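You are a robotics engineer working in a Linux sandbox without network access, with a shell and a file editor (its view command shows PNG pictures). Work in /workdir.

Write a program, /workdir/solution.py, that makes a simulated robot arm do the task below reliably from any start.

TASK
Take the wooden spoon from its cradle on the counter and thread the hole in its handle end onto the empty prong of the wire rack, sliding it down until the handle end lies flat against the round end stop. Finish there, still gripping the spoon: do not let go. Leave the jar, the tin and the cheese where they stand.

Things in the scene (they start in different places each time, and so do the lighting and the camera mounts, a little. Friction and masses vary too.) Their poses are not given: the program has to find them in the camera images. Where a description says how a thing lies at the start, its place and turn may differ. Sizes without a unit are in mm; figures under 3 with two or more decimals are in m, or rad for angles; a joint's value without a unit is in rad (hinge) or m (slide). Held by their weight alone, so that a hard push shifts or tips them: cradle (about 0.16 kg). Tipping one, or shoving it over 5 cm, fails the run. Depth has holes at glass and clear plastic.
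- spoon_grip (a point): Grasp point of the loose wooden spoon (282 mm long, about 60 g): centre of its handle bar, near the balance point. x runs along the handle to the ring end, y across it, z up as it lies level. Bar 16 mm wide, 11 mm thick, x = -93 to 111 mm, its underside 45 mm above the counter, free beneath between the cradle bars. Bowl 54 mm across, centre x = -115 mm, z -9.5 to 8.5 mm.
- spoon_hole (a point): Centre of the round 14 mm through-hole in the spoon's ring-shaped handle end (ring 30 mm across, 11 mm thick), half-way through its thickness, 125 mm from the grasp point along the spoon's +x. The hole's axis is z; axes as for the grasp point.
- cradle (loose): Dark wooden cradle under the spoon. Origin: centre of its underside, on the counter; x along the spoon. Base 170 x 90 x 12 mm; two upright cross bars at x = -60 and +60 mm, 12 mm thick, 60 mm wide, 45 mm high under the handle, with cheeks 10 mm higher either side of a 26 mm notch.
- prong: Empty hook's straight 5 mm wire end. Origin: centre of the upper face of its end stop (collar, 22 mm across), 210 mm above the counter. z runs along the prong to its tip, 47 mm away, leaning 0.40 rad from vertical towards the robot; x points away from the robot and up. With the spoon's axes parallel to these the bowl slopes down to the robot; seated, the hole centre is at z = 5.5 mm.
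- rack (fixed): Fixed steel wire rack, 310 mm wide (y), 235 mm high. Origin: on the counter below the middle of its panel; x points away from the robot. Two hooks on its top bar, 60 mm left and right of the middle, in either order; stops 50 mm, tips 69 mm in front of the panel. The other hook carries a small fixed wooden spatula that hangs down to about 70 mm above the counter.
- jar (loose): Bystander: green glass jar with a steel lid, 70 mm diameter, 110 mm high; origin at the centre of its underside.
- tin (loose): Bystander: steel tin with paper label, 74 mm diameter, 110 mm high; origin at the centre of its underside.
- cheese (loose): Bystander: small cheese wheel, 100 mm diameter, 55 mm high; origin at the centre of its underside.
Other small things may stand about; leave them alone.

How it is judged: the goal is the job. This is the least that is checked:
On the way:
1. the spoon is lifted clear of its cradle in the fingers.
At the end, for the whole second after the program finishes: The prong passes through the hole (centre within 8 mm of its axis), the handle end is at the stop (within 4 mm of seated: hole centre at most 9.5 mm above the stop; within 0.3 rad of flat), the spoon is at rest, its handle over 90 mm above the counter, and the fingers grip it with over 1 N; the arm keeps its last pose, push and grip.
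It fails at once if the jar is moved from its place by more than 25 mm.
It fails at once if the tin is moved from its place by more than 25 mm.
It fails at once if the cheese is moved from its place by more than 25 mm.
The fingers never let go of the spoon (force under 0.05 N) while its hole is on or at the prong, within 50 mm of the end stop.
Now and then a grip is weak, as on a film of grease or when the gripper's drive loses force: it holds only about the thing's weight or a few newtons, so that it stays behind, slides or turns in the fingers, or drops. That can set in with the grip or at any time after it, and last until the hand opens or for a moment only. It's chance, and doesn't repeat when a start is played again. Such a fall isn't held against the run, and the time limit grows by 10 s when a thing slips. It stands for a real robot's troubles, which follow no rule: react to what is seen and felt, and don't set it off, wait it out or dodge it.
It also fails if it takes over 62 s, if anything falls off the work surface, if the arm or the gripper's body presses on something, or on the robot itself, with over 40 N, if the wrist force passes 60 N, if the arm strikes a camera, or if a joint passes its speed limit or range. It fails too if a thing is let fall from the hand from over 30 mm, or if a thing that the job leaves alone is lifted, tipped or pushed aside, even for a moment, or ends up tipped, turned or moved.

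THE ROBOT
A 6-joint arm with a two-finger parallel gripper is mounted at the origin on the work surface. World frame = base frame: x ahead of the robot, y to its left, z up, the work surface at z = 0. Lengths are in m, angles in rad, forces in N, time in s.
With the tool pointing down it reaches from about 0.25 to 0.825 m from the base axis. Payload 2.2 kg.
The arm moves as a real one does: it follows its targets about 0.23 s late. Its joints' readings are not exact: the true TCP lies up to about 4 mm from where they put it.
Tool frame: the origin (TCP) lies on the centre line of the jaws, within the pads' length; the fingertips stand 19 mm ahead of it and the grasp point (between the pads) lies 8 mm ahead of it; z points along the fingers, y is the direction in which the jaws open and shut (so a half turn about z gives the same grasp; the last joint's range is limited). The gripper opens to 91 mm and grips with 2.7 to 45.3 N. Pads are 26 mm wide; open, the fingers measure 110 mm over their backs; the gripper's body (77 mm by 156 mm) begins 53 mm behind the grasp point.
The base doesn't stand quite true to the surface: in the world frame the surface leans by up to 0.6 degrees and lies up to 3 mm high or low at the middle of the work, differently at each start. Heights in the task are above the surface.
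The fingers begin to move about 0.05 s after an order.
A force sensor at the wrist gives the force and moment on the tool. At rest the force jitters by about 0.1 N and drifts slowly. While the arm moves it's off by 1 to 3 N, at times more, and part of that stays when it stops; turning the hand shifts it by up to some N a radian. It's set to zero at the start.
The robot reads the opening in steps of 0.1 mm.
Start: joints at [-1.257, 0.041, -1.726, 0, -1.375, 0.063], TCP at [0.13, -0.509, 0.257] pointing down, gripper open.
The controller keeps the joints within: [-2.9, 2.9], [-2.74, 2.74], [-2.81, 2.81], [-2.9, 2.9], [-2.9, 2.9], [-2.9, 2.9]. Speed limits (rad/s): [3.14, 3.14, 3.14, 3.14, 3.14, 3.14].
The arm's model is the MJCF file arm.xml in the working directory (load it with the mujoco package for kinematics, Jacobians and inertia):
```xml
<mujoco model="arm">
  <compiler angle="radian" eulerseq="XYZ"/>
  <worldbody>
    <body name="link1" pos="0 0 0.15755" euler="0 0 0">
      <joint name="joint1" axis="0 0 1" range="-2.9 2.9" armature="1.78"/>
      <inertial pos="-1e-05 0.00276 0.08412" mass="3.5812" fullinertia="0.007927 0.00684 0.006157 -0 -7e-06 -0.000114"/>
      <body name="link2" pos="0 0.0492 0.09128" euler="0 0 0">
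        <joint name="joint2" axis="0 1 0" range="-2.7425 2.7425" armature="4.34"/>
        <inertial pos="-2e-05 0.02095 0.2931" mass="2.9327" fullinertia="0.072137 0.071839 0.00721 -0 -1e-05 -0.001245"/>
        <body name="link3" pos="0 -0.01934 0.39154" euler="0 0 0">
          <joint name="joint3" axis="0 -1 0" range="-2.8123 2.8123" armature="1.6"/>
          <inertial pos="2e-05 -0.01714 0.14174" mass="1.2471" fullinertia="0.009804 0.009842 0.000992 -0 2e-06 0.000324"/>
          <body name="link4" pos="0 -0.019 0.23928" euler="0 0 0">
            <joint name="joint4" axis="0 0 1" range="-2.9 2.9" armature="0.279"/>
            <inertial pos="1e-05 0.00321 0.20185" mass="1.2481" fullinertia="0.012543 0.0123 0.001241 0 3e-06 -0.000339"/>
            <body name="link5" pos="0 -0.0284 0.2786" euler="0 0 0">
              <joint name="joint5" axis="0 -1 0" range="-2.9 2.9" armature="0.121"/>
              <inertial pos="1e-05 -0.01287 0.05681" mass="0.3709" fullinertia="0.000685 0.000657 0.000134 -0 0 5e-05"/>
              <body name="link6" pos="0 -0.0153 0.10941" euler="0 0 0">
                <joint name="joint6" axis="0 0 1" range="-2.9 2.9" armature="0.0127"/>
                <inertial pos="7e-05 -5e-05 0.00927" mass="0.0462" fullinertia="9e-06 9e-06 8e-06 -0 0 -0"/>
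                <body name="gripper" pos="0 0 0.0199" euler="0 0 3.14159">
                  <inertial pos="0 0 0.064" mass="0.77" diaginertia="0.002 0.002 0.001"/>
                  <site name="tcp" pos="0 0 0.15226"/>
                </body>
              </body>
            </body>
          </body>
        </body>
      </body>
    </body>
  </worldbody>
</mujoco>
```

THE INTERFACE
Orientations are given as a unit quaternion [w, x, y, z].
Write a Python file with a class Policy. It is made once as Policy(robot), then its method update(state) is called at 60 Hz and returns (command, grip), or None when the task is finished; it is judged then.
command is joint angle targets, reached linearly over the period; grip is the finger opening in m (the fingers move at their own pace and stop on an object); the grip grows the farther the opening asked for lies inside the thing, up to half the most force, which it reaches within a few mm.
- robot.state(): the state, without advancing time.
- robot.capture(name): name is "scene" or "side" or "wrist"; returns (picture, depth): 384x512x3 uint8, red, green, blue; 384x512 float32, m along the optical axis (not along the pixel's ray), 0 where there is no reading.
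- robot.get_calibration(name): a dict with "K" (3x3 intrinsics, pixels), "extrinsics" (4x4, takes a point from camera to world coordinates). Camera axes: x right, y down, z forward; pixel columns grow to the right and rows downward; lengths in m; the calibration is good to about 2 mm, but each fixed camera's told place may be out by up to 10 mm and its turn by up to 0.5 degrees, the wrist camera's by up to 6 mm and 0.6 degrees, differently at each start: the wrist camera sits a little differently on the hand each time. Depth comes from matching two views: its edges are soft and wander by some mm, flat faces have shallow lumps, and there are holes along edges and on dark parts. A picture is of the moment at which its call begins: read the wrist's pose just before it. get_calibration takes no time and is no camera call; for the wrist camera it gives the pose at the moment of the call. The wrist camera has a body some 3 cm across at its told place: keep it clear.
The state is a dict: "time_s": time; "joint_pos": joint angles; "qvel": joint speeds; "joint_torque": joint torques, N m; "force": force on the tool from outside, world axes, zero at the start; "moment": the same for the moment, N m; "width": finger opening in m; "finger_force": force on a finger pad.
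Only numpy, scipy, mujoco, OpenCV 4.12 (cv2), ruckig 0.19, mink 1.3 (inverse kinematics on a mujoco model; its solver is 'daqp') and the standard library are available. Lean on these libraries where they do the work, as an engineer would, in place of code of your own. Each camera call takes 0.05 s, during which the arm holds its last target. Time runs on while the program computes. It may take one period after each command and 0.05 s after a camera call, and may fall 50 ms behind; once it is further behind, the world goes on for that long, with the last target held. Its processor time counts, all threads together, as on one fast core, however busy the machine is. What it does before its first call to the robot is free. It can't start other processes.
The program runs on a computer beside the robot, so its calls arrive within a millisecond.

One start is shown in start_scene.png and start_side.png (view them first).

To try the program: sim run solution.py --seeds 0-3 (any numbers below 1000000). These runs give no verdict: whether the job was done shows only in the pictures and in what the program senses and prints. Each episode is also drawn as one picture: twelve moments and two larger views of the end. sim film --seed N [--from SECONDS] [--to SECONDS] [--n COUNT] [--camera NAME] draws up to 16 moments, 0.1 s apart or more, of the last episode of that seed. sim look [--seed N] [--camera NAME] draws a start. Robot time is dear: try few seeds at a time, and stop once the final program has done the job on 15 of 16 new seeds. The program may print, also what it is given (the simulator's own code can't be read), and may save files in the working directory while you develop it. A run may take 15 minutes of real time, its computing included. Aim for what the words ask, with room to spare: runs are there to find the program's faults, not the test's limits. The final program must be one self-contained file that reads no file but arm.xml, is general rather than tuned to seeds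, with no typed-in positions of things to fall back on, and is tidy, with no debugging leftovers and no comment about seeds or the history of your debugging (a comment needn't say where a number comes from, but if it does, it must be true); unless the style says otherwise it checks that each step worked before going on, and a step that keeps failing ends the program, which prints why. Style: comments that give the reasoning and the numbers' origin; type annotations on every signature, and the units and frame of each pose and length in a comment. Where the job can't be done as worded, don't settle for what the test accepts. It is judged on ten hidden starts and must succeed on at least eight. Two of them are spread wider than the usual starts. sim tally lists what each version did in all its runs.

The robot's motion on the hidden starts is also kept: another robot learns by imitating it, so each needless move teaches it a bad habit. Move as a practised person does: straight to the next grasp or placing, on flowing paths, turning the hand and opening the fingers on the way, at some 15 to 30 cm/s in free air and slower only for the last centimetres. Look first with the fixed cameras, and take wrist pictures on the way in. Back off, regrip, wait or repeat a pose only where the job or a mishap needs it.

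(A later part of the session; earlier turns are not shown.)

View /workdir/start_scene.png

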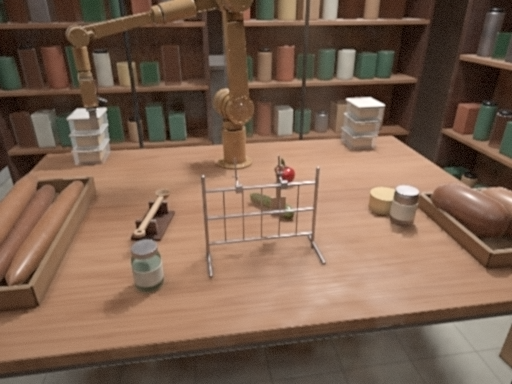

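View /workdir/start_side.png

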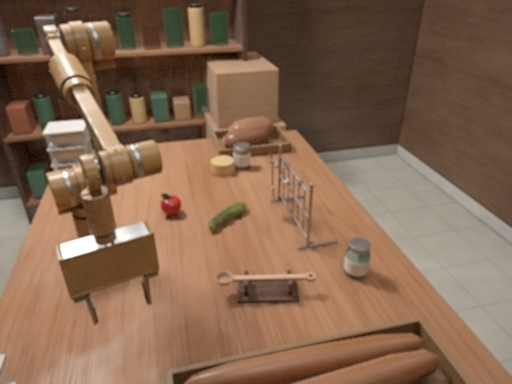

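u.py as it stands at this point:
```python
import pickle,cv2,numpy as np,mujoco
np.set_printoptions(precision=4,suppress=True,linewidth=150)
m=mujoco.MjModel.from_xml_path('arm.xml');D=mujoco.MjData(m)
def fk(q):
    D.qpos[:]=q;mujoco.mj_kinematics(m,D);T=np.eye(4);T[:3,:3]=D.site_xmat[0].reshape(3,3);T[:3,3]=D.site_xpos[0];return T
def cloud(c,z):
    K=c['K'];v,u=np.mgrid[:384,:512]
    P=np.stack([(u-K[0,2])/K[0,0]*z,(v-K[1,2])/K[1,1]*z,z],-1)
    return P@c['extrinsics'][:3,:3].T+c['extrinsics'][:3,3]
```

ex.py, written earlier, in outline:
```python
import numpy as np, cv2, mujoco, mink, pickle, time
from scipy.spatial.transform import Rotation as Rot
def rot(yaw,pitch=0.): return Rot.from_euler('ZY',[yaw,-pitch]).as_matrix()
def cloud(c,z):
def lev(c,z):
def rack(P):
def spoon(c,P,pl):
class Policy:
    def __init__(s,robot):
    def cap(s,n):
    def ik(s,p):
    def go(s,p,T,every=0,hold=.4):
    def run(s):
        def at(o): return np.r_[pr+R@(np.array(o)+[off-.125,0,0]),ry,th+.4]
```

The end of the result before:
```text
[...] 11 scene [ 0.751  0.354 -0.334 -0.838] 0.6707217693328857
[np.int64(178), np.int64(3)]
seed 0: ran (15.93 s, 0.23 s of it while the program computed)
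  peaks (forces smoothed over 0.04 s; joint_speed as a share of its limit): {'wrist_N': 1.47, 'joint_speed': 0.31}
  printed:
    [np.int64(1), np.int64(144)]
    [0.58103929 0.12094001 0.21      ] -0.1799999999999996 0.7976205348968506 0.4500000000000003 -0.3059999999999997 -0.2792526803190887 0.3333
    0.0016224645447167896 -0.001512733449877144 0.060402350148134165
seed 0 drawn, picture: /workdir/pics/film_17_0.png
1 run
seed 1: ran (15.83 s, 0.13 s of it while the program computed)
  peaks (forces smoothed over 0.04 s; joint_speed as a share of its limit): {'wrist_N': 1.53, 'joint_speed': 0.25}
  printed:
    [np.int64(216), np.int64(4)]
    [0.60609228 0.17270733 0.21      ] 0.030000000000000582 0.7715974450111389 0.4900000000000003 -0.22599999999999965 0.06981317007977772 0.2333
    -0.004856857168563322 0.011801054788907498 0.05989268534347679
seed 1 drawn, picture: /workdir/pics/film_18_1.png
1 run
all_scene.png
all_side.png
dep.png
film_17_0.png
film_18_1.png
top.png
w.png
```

```bash
cd /workdir; cat > v.py <<'E'
from u import *
import sys
log,ims,pr,ry=pickle.load(open('d/e0.pkl','rb'))
w=[i for i in ims if i[0]=='wrist'];print(len(w),[round(i[1]['time_s'],1) for i in w])
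def tile(i):
    z=i[4];zc=cv2.applyColorMap(np.clip((z-0.08)/.3*255,0,255).astype('u1'),cv2.COLORMAP_TURBO); zc[z==0]=0
    return np.hstack([i[3][:,:,::-1],zc])
sel=[5,7,11,17,21,27,30,32,34,len(w)-1]
cv2.imwrite('pics/w.png',np.vstack([np.hstack([tile(w[k]) for k in sel[j*2:j*2+2]]) for j in range(5)]))
for st,q,p in log[::12]:
    print(round(st['time_s'],2),(fk(st['joint_pos'])[:3,3]-fk(q)[:3,3])*1000,st['force'].round(2),st['moment'].round(3),round(st['width'],4),round(st['finger_force'],1))
print(q)
E
python v.py
```

View /workdir/pics/w.png

View /workdir/pics/film_17_0.png

```text
36 [0.3, 0.7, 1.1, 1.5, 1.9, 2.2, 2.6, 3.0, 3.5, 3.9, 4.2, 4.6, 4.7, 5.1, 5.5, 5.9, 6.3, 6.7, 7.1, 7.5, 8.0, 8.6, 9.5, 10.1, 10.6, 11.2, 11.5, 11.8, 12.1, 12.4, 12.7, 13.1, 13.4, 13.7, 14.0, 14.3]
0.0 [ 0.0029 -0.0169  0.0038] [0. 0. 0.] [-0.    -0.001  0.   ] 0.0913 0.0
0.58 [-3.6511 -2.1369  1.0824] [-0.43  0.13 -0.35] [0.001 0.01  0.005] 0.0793 0.0
0.83 [-16.3405 -10.2087   5.2938] [-1.22 -0.37  0.23] [-0.002  0.012 -0.001] 0.0604 0.0
1.03 [-38.0329 -22.5996   9.2293] [-0.65  0.64  0.9 ] [-0.012  0.056  0.001] 0.06 0.0
1.28 [-51.1147 -30.2405  12.2994] [-3.03  0.19  0.16] [0.002 0.086 0.006] 0.06 0.0
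1.48 [-68.8372 -41.4147  16.6031] [-1.5   0.64  0.56] [0.038 0.111 0.01 ] 0.06 0.0
1.73 [-65.9773 -39.7058  16.0592] [-1.89  0.87 -0.89] [ 0.026  0.17  -0.007] 0.06 0.0
1.98 [-48.404  -29.7901  15.4989] [-3.56 -0.97 -0.84] [0.07  0.169 0.015] 0.06 0.0
2.18 [-43.2553 -23.3221  10.6921] [-5.95 -0.91 -1.7 ] [0.013 0.251 0.009] 0.06 0.0
2.43 [-20.5043  -8.7062   2.9207] [-4.48 -1.19 -2.23] [-0.     0.271  0.016] 0.06 0.0
2.63 [-6.6001 -2.9878  0.9872] [-5.07 -1.94 -1.35] [-0.008  0.293  0.011] 0.06 0.0
2.88 [-1.0285 -0.5029  0.0312] [-5.32 -2.23 -1.2 ] [-0.026  0.313  0.017] 0.06 0.0
3.13 [-0.2347 -0.1894  0.0342] [-5.2  -1.83 -1.51] [-0.021  0.318  0.013] 0.06 0.0
3.33 [-0.0029 -0.1147  4.942 ] [-5.18 -1.95 -1.38] [-0.025  0.31   0.014] 0.06 0.0
3.58 [ 3.2568 -2.0484 20.7254] [-5.11 -2.12 -0.93] [-0.034  0.296  0.009] 0.06 0.0
3.78 [ 2.055  -1.2656 29.4318] [-5.2  -2.28 -0.12] [-0.016  0.313  0.02 ] 0.06 0.0
4.03 [ 0.1397 -0.0377 17.353 ] [-5.97 -1.51 -0.78] [-0.022  0.331 -0.003] 0.06 0.0
4.23 [0.0447 0.0133 6.4245] [-5.24 -2.59 -1.06] [-0.024  0.324 -0.002] 0.06 0.0
4.48 [ 0.0887 -0.0248  0.8365] [-5.36 -1.71 -1.37] [-0.01   0.322  0.014] 0.06 0.0
4.73 [ 0.1086 -0.035   0.2528] [-5.33 -1.99 -1.07] [-0.009  0.305  0.002] 0.06 0.0
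4.98 [-0.0034  0.1217  3.2441] [-5.28 -1.88 -1.16] [-0.026  0.322  0.008] 0.06 0.0
5.23 [-0.0745  0.5127 10.7584] [-5.06 -2.45 -1.15] [-0.017  0.325  0.013] 0.06 0.0
5.43 [-0.0448  0.9654 17.656 ] [-5.39 -2.04 -1.12] [-0.026  0.318  0.008] 0.06 0.0
5.68 [-0.0482  1.3372 10.9816] [-4.9  -1.48 -0.54] [-0.027  0.327  0.006] 0.06 0.0
5.88 [0.3981 1.1413 4.072 ] [-5.13 -2.44 -0.65] [-0.021  0.309  0.015] 0.06 0.0
6.13 [0.4935 0.7304 0.519 ] [-5.56 -1.8  -1.35] [-0.01   0.323  0.013] 0.06 0.0
6.38 [0.1211 0.0603 0.1637] [-5.19 -1.75 -1.26] [-0.017  0.324  0.013] 0.06 0.0
6.58 [ 0.0132 -0.0328  0.0568] [-5.22 -1.76 -1.16] [-0.015  0.311  0.02 ] 0.048 0.0
6.83 [-0.0128 -0.0344  0.0111] [-5.27 -1.73 -1.16] [-0.015  0.319  0.016] 0.0204 0.0
7.03 [-0.0066 -0.0199  0.0029] [-5.11 -1.8  -1.16] [-0.006  0.294  0.016] 0.0159 22.6
7.28 [-0.0077 -0.0216  0.0021] [-5.09 -1.61 -1.12] [-0.01   0.298  0.017] 0.0159 22.6
7.48 [-0.0074 -0.0208 -0.0014] [-5.09 -1.63 -1.17] [-0.013  0.306  0.006] 0.0159 22.6
7.73 [-0.0066 -0.0212 -7.149 ] [-5.1  -1.63 -1.08] [-0.016  0.288  0.009] 0.0159 22.6
7.93 [ -1.7449   1.3076 -32.1793] [-5.43 -0.54 -1.85] [-0.021  0.322  0.015] 0.0159 22.6
8.18 [ -1.6134   1.7279 -36.6451] [-5.48 -1.05 -1.61] [-0.042  0.299  0.013] 0.0159 22.6
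8.38 [ -0.1985   0.462  -30.1899] [-5.94 -2.43 -0.85] [-0.008  0.331  0.009] 0.0159 22.6
8.58 [ 0.3579 -0.1458 -9.8668] [-5.23 -1.88 -2.38] [-0.029  0.32   0.017] 0.0159 22.6
8.83 [-0.1132  0.0332 -1.4136] [-5.4  -1.73 -2.18] [-0.025  0.318  0.018] 0.0159 22.6
9.03 [-0.1912  0.0376 -0.5553] [-5.44 -2.16 -1.63] [-0.03   0.309  0.01 ] 0.0159 22.6
9.23 [ 1.0242 -5.8891 -2.1268] [-5.56 -1.92 -2.23] [-0.02   0.33   0.016] 0.0159 22.6
9.43 [  6.431  -30.7657  -5.4177] [-5.31 -1.87 -0.95] [-0.067  0.337 -0.001] 0.0159 22.6
9.68 [  9.1068 -50.3088 -14.0457] [-4.51 -2.68 -1.67] [-0.038  0.368  0.006] 0.0159 22.6
9.88 [ 15.1015 -73.6035 -22.6551] [-6.03 -3.2  -2.8 ] [-0.069  0.411 -0.016] 0.0159 22.6
10.08 [ 16.3908 -76.0481 -23.0312] [-4.47 -1.34 -2.77] [-0.001  0.464 -0.004] 0.0159 22.6
10.33 [ 11.6706 -54.4736 -15.5326] [-4.05 -3.08 -4.43] [ 0.015  0.539 -0.014] 0.0159 22.6
10.53 [  8.7553 -33.0391  -7.3126] [-3.66 -2.63 -2.36] [ 0.042  0.554 -0.013] 0.0159 22.6
10.78 [ 3.1158 -6.4734  2.1058] [-5.67 -2.94 -3.35] [ 0.036  0.59  -0.012] 0.0159 22.6
10.98 [ 0.9659 -1.3771  1.4125] [-4.38 -2.62 -3.95] [-0.004  0.622 -0.04 ] 0.0159 22.6
11.18 [ 0.2926 -0.5412  0.3413] [-4.86 -2.53 -4.12] [-0.003  0.606 -0.038] 0.0159 22.6
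11.43 [-1.814  -8.2681  1.0974] [-4.71 -2.88 -4.35] [-0.003  0.625 -0.046] 0.0159 22.6
11.68 [ -7.3517 -30.2228   4.7573] [-4.68 -4.05 -2.54] [-0.033  0.605 -0.057] 0.0159 22.6
11.93 [-12.1311 -40.5428  -1.0216] [-3.04 -3.84 -3.86] [-0.007  0.63  -0.033] 0.0159 22.6
12.18 [ -9.2768 -28.2648  -2.5159] [-3.88 -2.1  -3.19] [ 0.041  0.588 -0.007] 0.0159 22.6
12.38 [ -5.682  -11.5819  -4.5439] [-5.18 -1.87 -4.3 ] [ 0.019  0.62  -0.019] 0.0159 22.6
12.63 [-1.3914 -1.7389 -1.6333] [-4.99 -2.16 -3.39] [ 0.009  0.604 -0.024] 0.0159 22.6
12.88 [-0.2803 -0.5165 -0.3564] [-4.62 -2.4  -3.62] [ 0.004  0.6   -0.027] 0.0159 22.6
13.08 [-0.9767 -3.5888  0.5225] [-4.21 -2.59 -3.47] [-0.004  0.586 -0.036] 0.0159 22.6
13.33 [ -3.4314 -12.6672   2.2954] [-4.83 -2.82 -3.63] [-0.017  0.64  -0.043] 0.0159 22.6
13.58 [ -4.7157 -16.7339   2.7478] [-4.58 -2.74 -3.8 ] [-0.     0.599 -0.043] 0.0159 22.6
13.83 [ -3.0068 -11.027    1.902 ] [-5.41 -3.03 -3.68] [ 0.021  0.616 -0.011] 0.0159 22.6
14.03 [-1.168  -4.1368  0.6138] [-5.01 -2.11 -3.55] [ 0.014  0.595 -0.028] 0.0159 22.6
14.28 [-0.1522 -0.5531  0.0786] [-4.74 -2.51 -3.64] [ 0.007  0.614 -0.029] 0.0159 22.6
[ 0.6102 -0.4262 -2.2968 -0.5611 -0.888   1.0654]
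```

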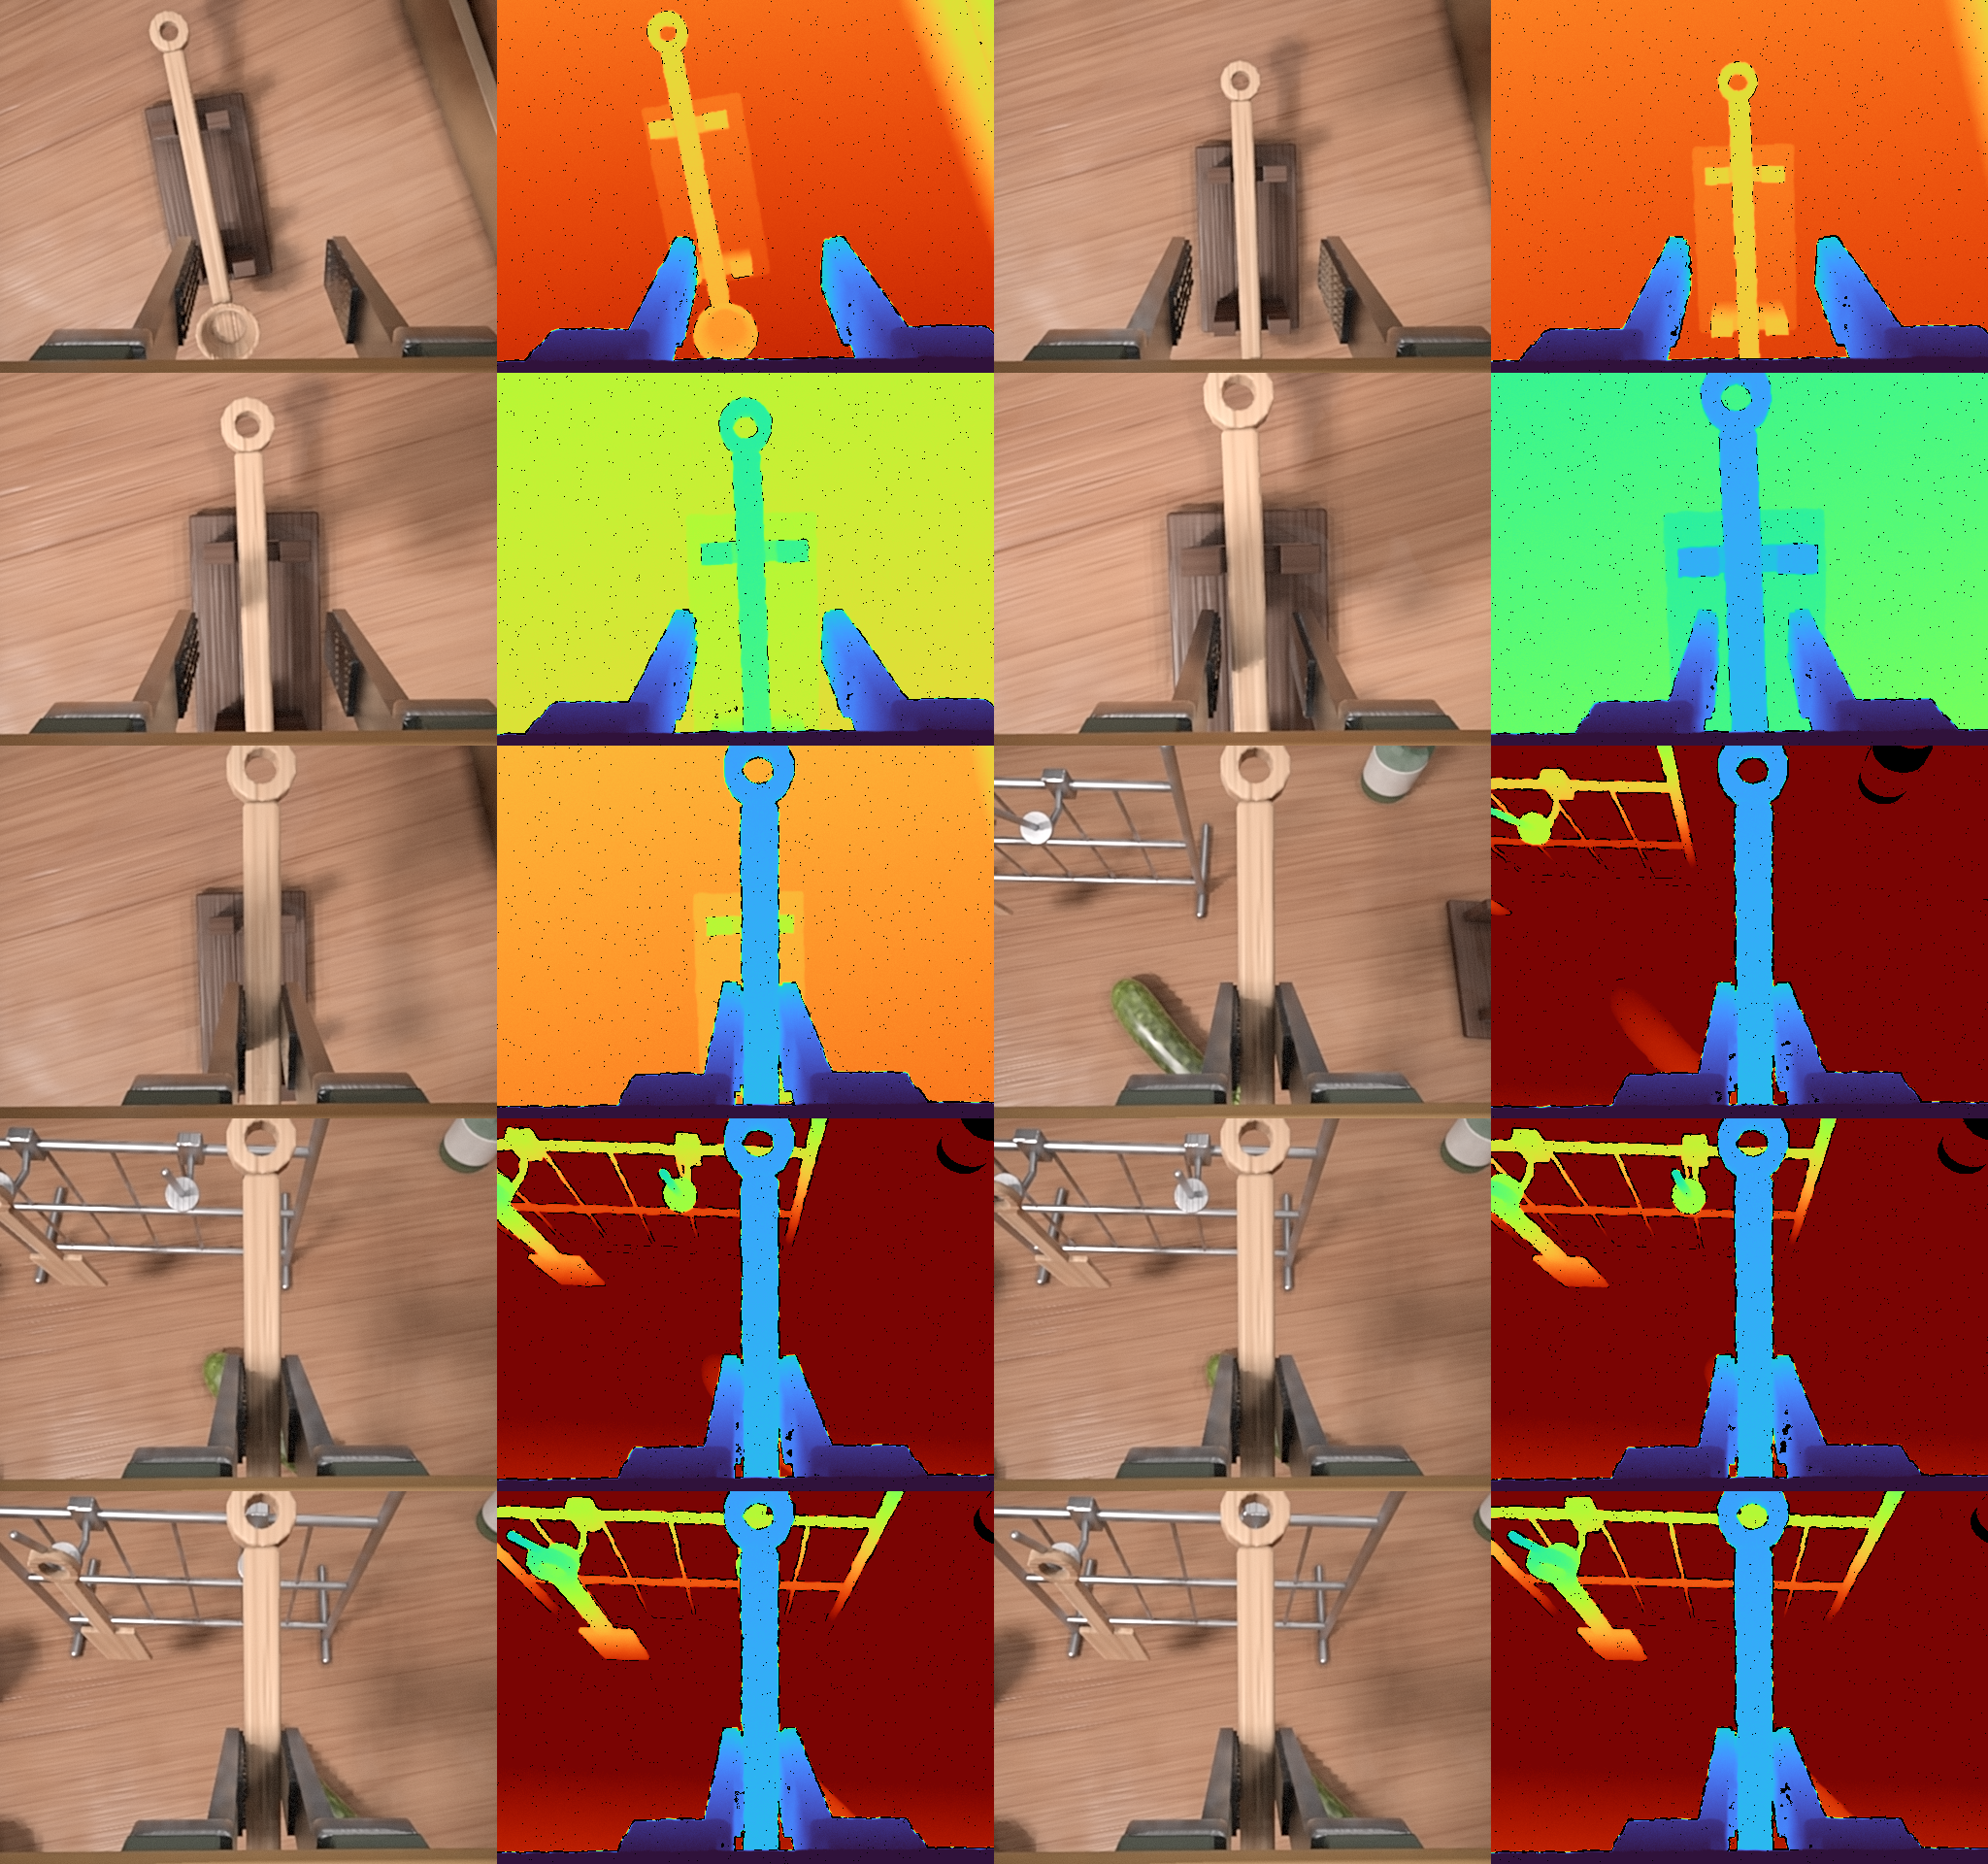

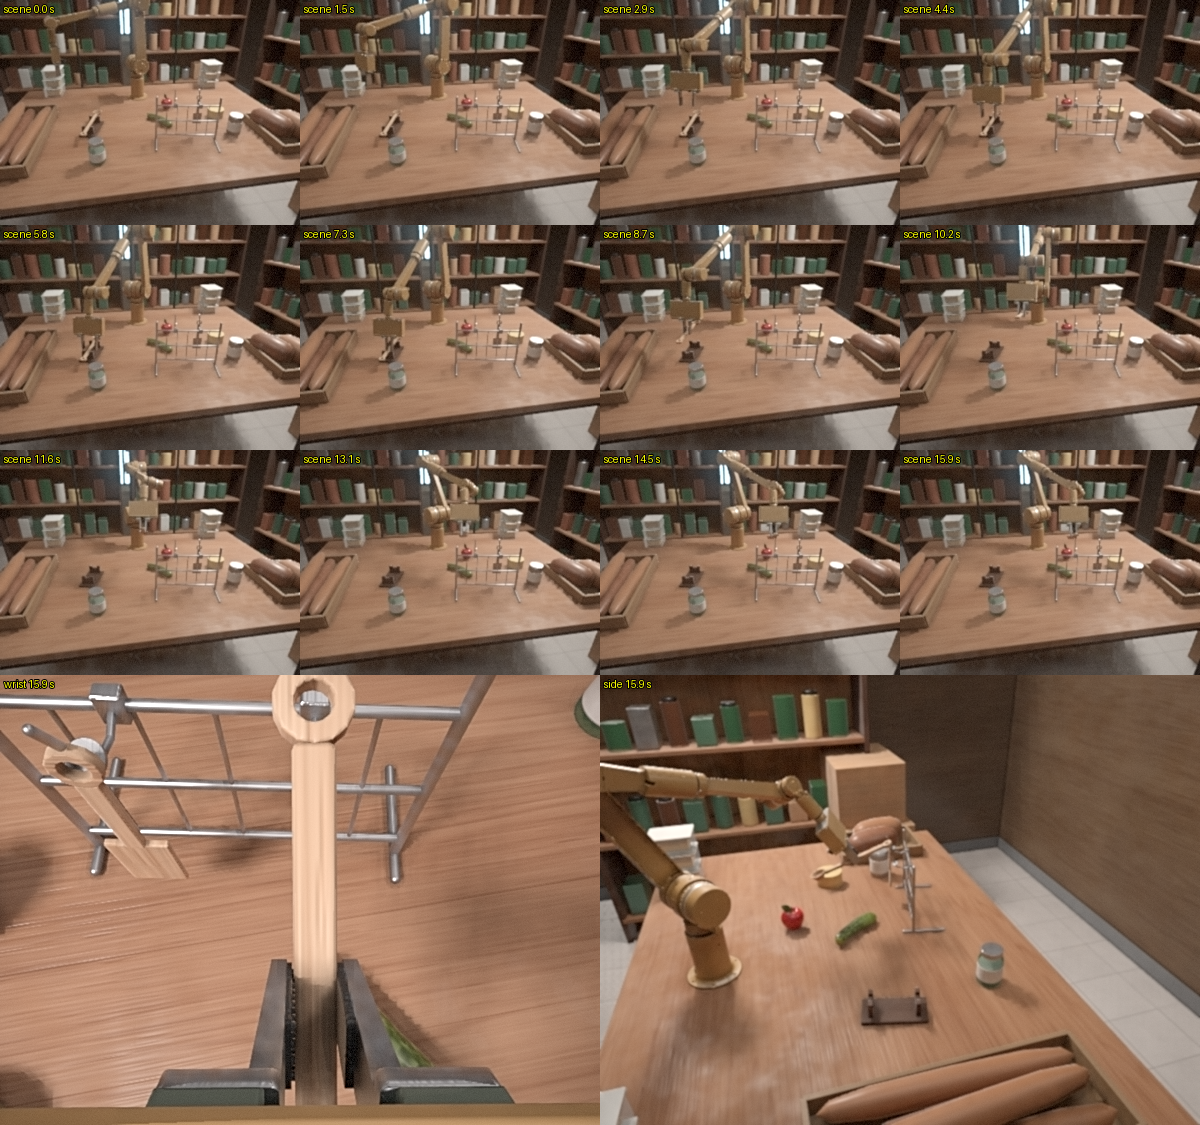

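```bash
cd /workdir; cat > v.py <<'E'
from u import *
from ex import rot
def plot(L,axes,lims,sc,col=None):
    o=np.zeros((int((lims[1][1]-lims[1][0])*sc),int((lims[0][1]-lims[0][0])*sc),3),'u1')
    for g in np.arange(-.3,.3,.01):
        c=(90,90,90) if abs(g)<1e-6 else (40,40,40)
        cv2.line(o,(int((g-lims[0][0])*sc),0),(int((g-lims[0][0])*sc),9999),c);cv2.line(o,(0,int((lims[1][1]-g)*sc)),(9999,int((lims[1][1]-g)*sc)),c)
    for P,c in L:
        u=((P[:,axes[0]]-lims[0][0])*sc).astype(int);v=((lims[1][1]-P[:,axes[1]])*sc).astype(int);k=(u>=0)&(v>=0)&(u<o.shape[1])&(v<o.shape[0]);o[v[k],u[k]]=c
    return o
cols=[(255,80,80),(80,255,80),(80,80,255),(255,255,0),(0,255,255),(255,0,255),(255,255,255)]
if __name__=='__main__':
  rows=[]
  for s in (0,1):
    log,ims,pr,ry=pickle.load(open(f'd/e{s}.pkl','rb'))
    w=[i for i in ims if i[0]=='wrist'];L=[]
    for k,c in zip([27,28,29,30,32,33],cols):
        P=(cloud(w[k][2],w[k][4])[w[k][4]>0]-pr)@rot(ry,.4);P=P[(abs(P[:,1])<.03)&(P[:,2]<.065)&(P[:,2]>-.05)];L.append((P,c))
    a=[plot(L,(0,2),((-.04,.06),(-.04,.06)),5000),plot(L,(1,2),((-.03,.03),(-.04,.06)),5000),plot(L,(0,1),((-.04,.06),(-.05,.05)),5000)]
    L=[]
    for k,c in zip([0,21,30],cols):
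        T=fk(w[k][1]['joint_pos']);P=(cloud(w[k][2],w[k][4])[w[k][4]>0]-T[:3,3])@T[:3,:3];P=P[P[:,2]<.05];L.append((P,c))
        print(np.linalg.inv(T)@w[k][2]['extrinsics'])
    b=[plot(L,(0,2),((-.03,.13),(-.07,.05)),5000),plot([(P[P[:,0]<.03],c) for P,c in L[:2]],(1,2),((-.07,.07),(-.07,.05)),5000)]
    for x in (a,b):
        x=np.hstack(x);rows.append(np.pad(x,((0,5),(0,1510-x.shape[1]),(0,0))))
  cv2.imwrite('pics/w.png',np.vstack(rows))
E
python v.py
```

View /workdir/pics/w.png

```text
[[-0.0005 -0.9562 -0.2928  0.0791]
 [ 1.     -0.0004 -0.0002 -0.0028]
 [ 0.     -0.2928  0.9562 -0.1325]
 [ 0.      0.      0.      1.    ]]
[[-0.0005 -0.9562 -0.2928  0.0791]
 [ 1.     -0.0004 -0.0002 -0.0028]
 [ 0.     -0.2928  0.9562 -0.1325]
 [ 0.      0.      0.      1.    ]]
[[-0.0005 -0.9562 -0.2928  0.0791]
 [ 1.     -0.0004 -0.0002 -0.0028]
 [ 0.     -0.2928  0.9562 -0.1325]
 [ 0.      0.      0.      1.    ]]
[[-0.0005 -0.9562 -0.2928  0.0791]
 [ 1.     -0.0004 -0.0002 -0.0028]
 [ 0.     -0.2928  0.9562 -0.1325]
 [ 0.      0.      0.      1.    ]]
[[-0.0005 -0.9562 -0.2928  0.0791]
 [ 1.     -0.0004 -0.0002 -0.0028]
 [ 0.     -0.2928  0.9562 -0.1325]
 [ 0.      0.      0.      1.    ]]
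[[-0.0005 -0.9562 -0.2928  0.0791]
 [ 1.     -0.0004 -0.0002 -0.0028]
 [ 0.     -0.2928  0.9562 -0.1325]
 [ 0.      0.      0.      1.    ]]
```

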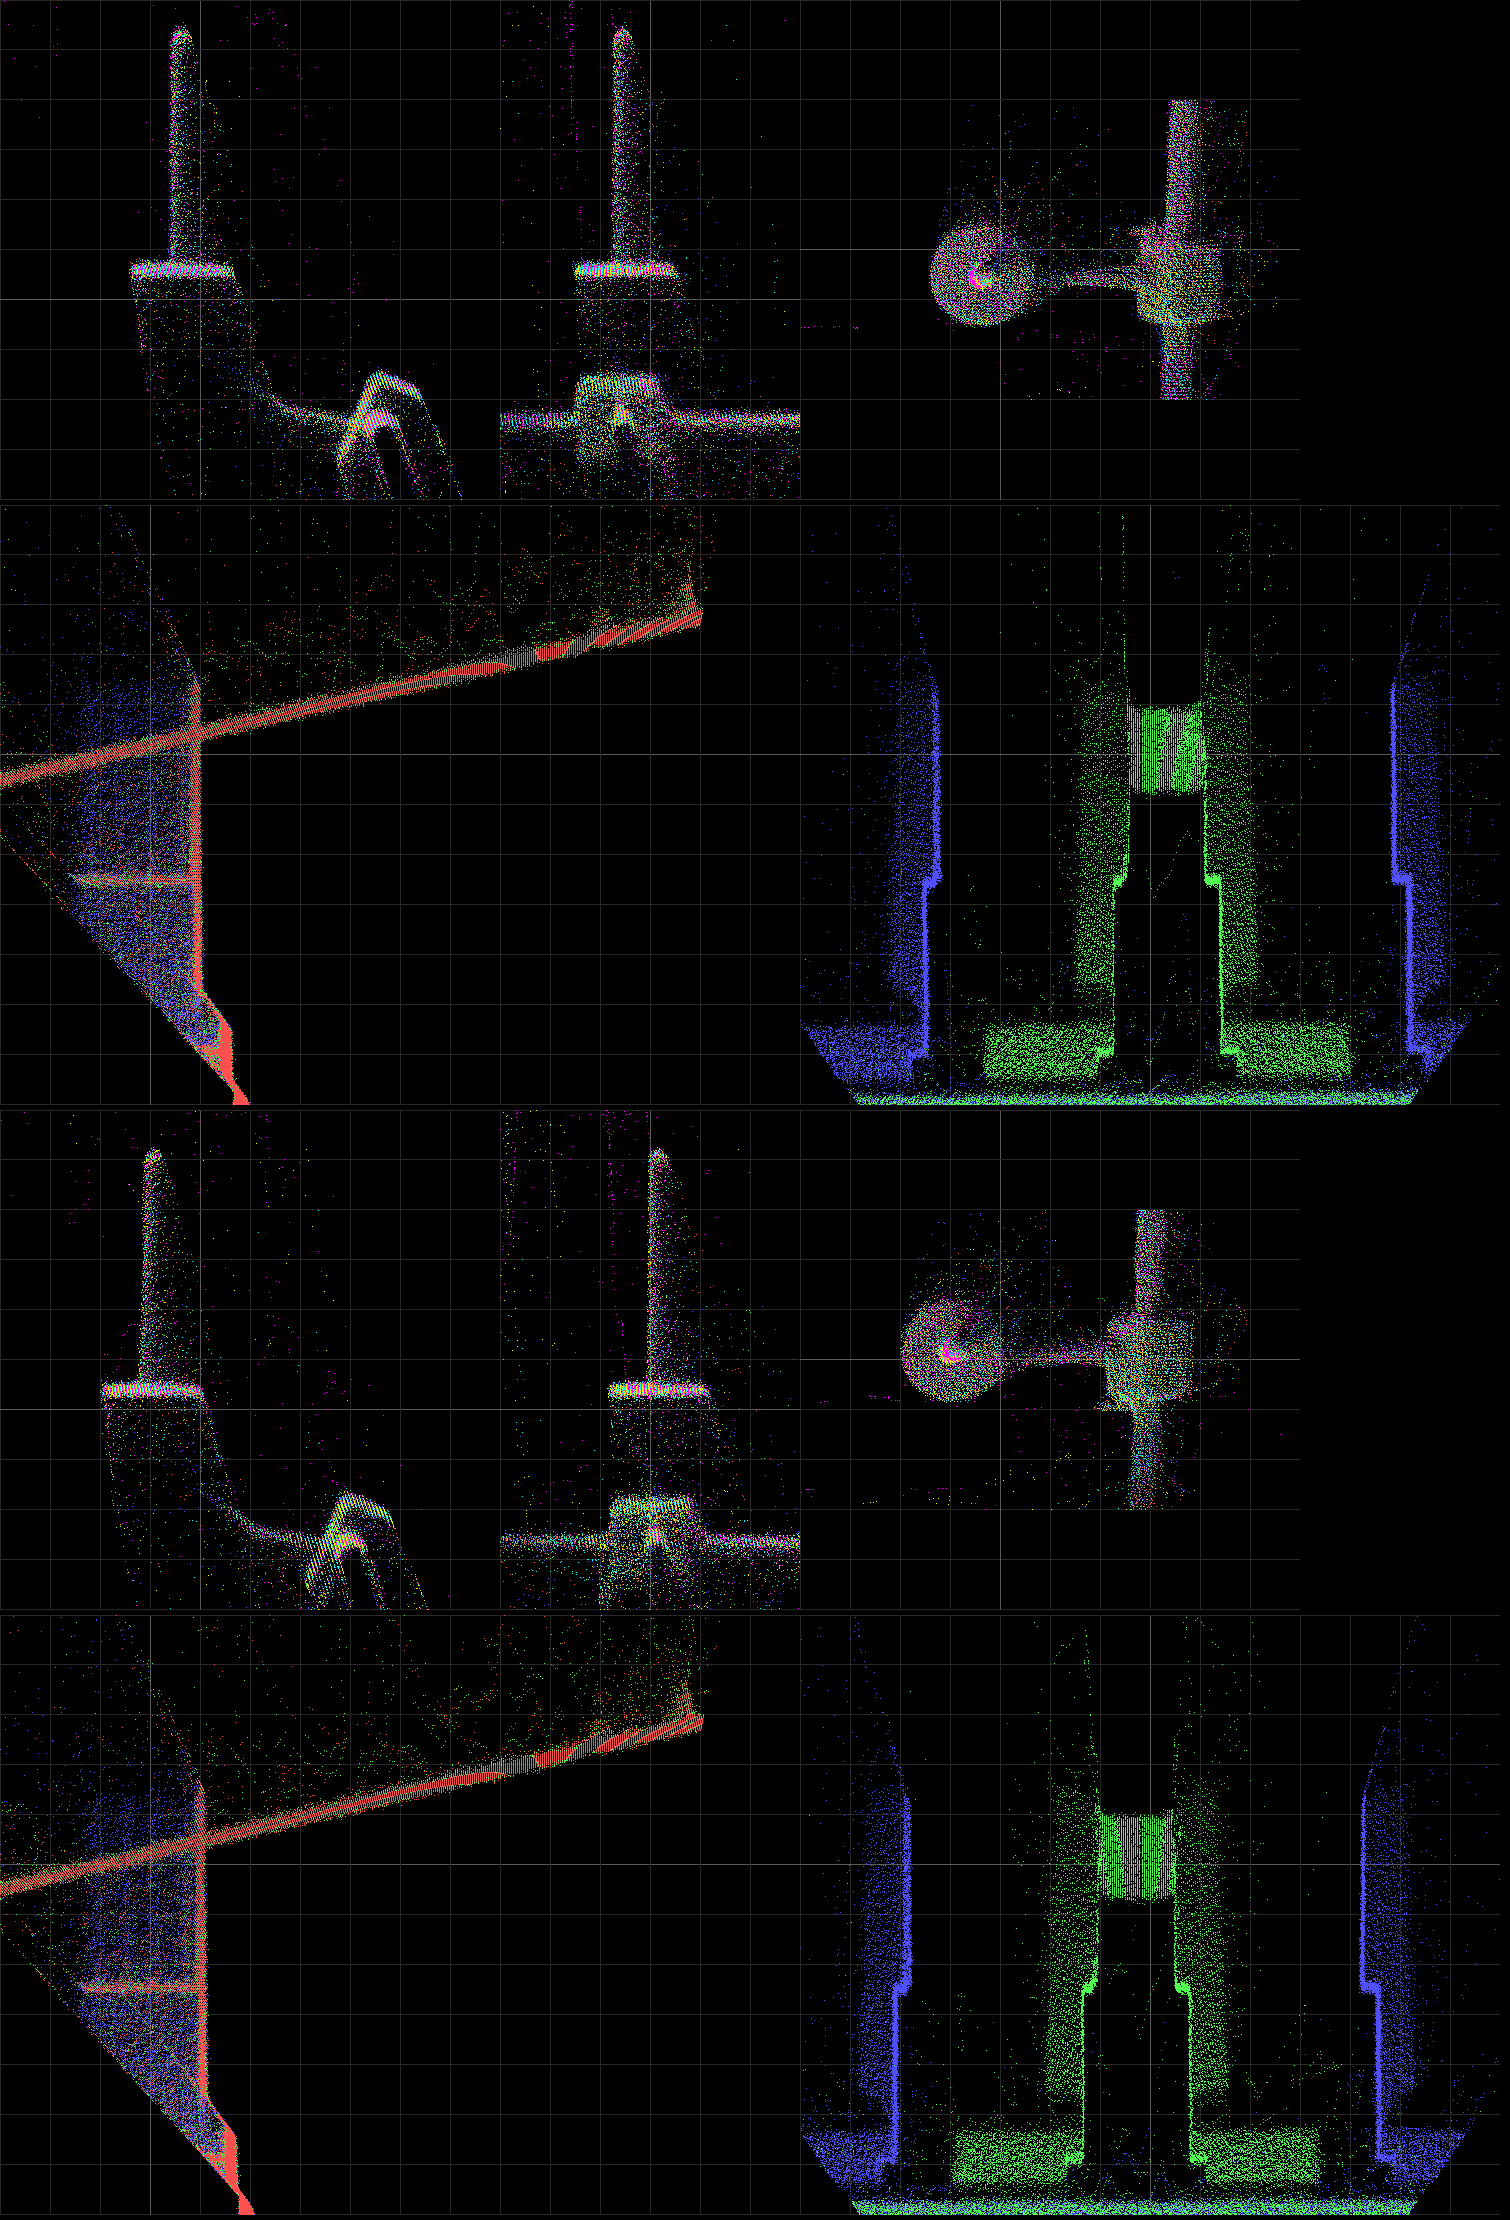

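```bash
cd /workdir; cat > v2.py <<'E'
from u import *
for s in range(12):
    d=pickle.load(open(f'd/p{s}.pkl','rb'));c,im,z=d['wrist'][0];T=fk(d['state']['joint_pos']);w=d['state']['width']
    P=(cloud(c,z)[z>0]-T[:3,3])@T[:3,:3]
    F=P[(abs(P[:,2]+.005)<.012)&(abs(P[:,0])<.025)&(abs(abs(P[:,1])-.05)<.02)]
    front=np.percentile(F[:,0],80)
    I=F[(F[:,0]<front-.004)&(F[:,0]>front-.018)];l,r=np.median(I[I[:,1]>0,1]),np.median(I[I[:,1]<0,1])
    G=P[(abs(P[:,0]-front)<.002)&(abs(abs(P[:,1]-(l+r)/2)-.05)<.006)&(P[:,2]>-.01)&(P[:,2]<.035)]
    B=P[(P[:,2]<-.04)&(abs(P[:,1])<.03)]
    print(s,np.array([front,(l+r)/2,l-r-w,np.percentile(G[:,2],99),np.percentile(G[:,2],97),np.median(B[:,0]),np.percentile(B[:,2],95)])*1000)
log,ims,pr,ry=pickle.load(open('d/e0.pkl','rb'))
t=np.array([l[0]['time_s'] for l in log]);q=np.array([l[0]['joint_pos'] for l in log]);v=np.array([l[0]['qvel'] for l in log]);c=np.array([l[1] for l in log])
for i in range(55,85):print(round(t[i],3),round((c[i,0]-c[i-1,0])*60,3),round(v[i,0],3))
E
python v2.py
```

```text
0 [  9.1103   3.1021   0.1436  16.3568  14.3738  18.2407 -63.9273]
1 [ 10.1051  -2.9489  -0.2612  16.8273  14.5002  19.2792 -66.7136]
2 [  7.6784   1.9061  -0.0351  18.0401  16.774   16.7203 -64.2313]
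3 [ 12.8      1.3094  -0.1511  14.8579  13.606   21.9066 -68.5128]
4 [ 13.2073   1.1814   0.2582  22.0181  20.2527  22.4283 -62.1759]
5 [ 16.5421   2.5532  -0.2785  19.4492  17.8541  25.5282 -64.5786]
6 [ 12.3398   2.9248  -0.2037  13.627   11.6014  21.5023 -68.6247]
7 [ 12.0861  -0.4812  -0.137   15.8351  14.4587  21.5666 -67.5689]
8 [ 10.6602  -1.034    0.2884  16.8364  14.851   19.8312 -66.8754]
9 [ 12.3885   3.4758  -0.1783  14.881   13.4298  21.0319 -67.6312]
10 [  8.7381  -2.5399   0.128   20.525   18.7407  17.6822 -63.2196]
11 [  7.2564   2.7916   0.2168  19.7883  18.0763  16.4008 -63.4325]
1.4 0.695 0.528
1.417 0.696 0.546
1.433 0.695 0.565
1.45 0.693 0.579
1.467 0.69 0.593
1.483 0.687 0.606
1.55 0.682 0.637
1.567 0.676 0.618
1.583 0.67 0.588
1.6 0.663 0.556
1.617 0.654 0.534
1.633 0.645 0.523
1.65 0.635 0.521
1.667 0.625 0.522
1.683 0.614 0.528
1.7 0.602 0.538
1.717 0.589 0.548
1.733 0.576 0.557
1.75 0.563 0.567
1.767 0.549 0.572
1.783 0.534 0.58
1.8 0.52 0.585
1.817 0.504 0.587
1.833 0.489 0.587
1.85 0.474 0.587
1.867 0.458 0.584
1.933 0.442 0.555
1.95 0.426 0.531
1.967 0.41 0.497
1.983 0.393 0.464
```

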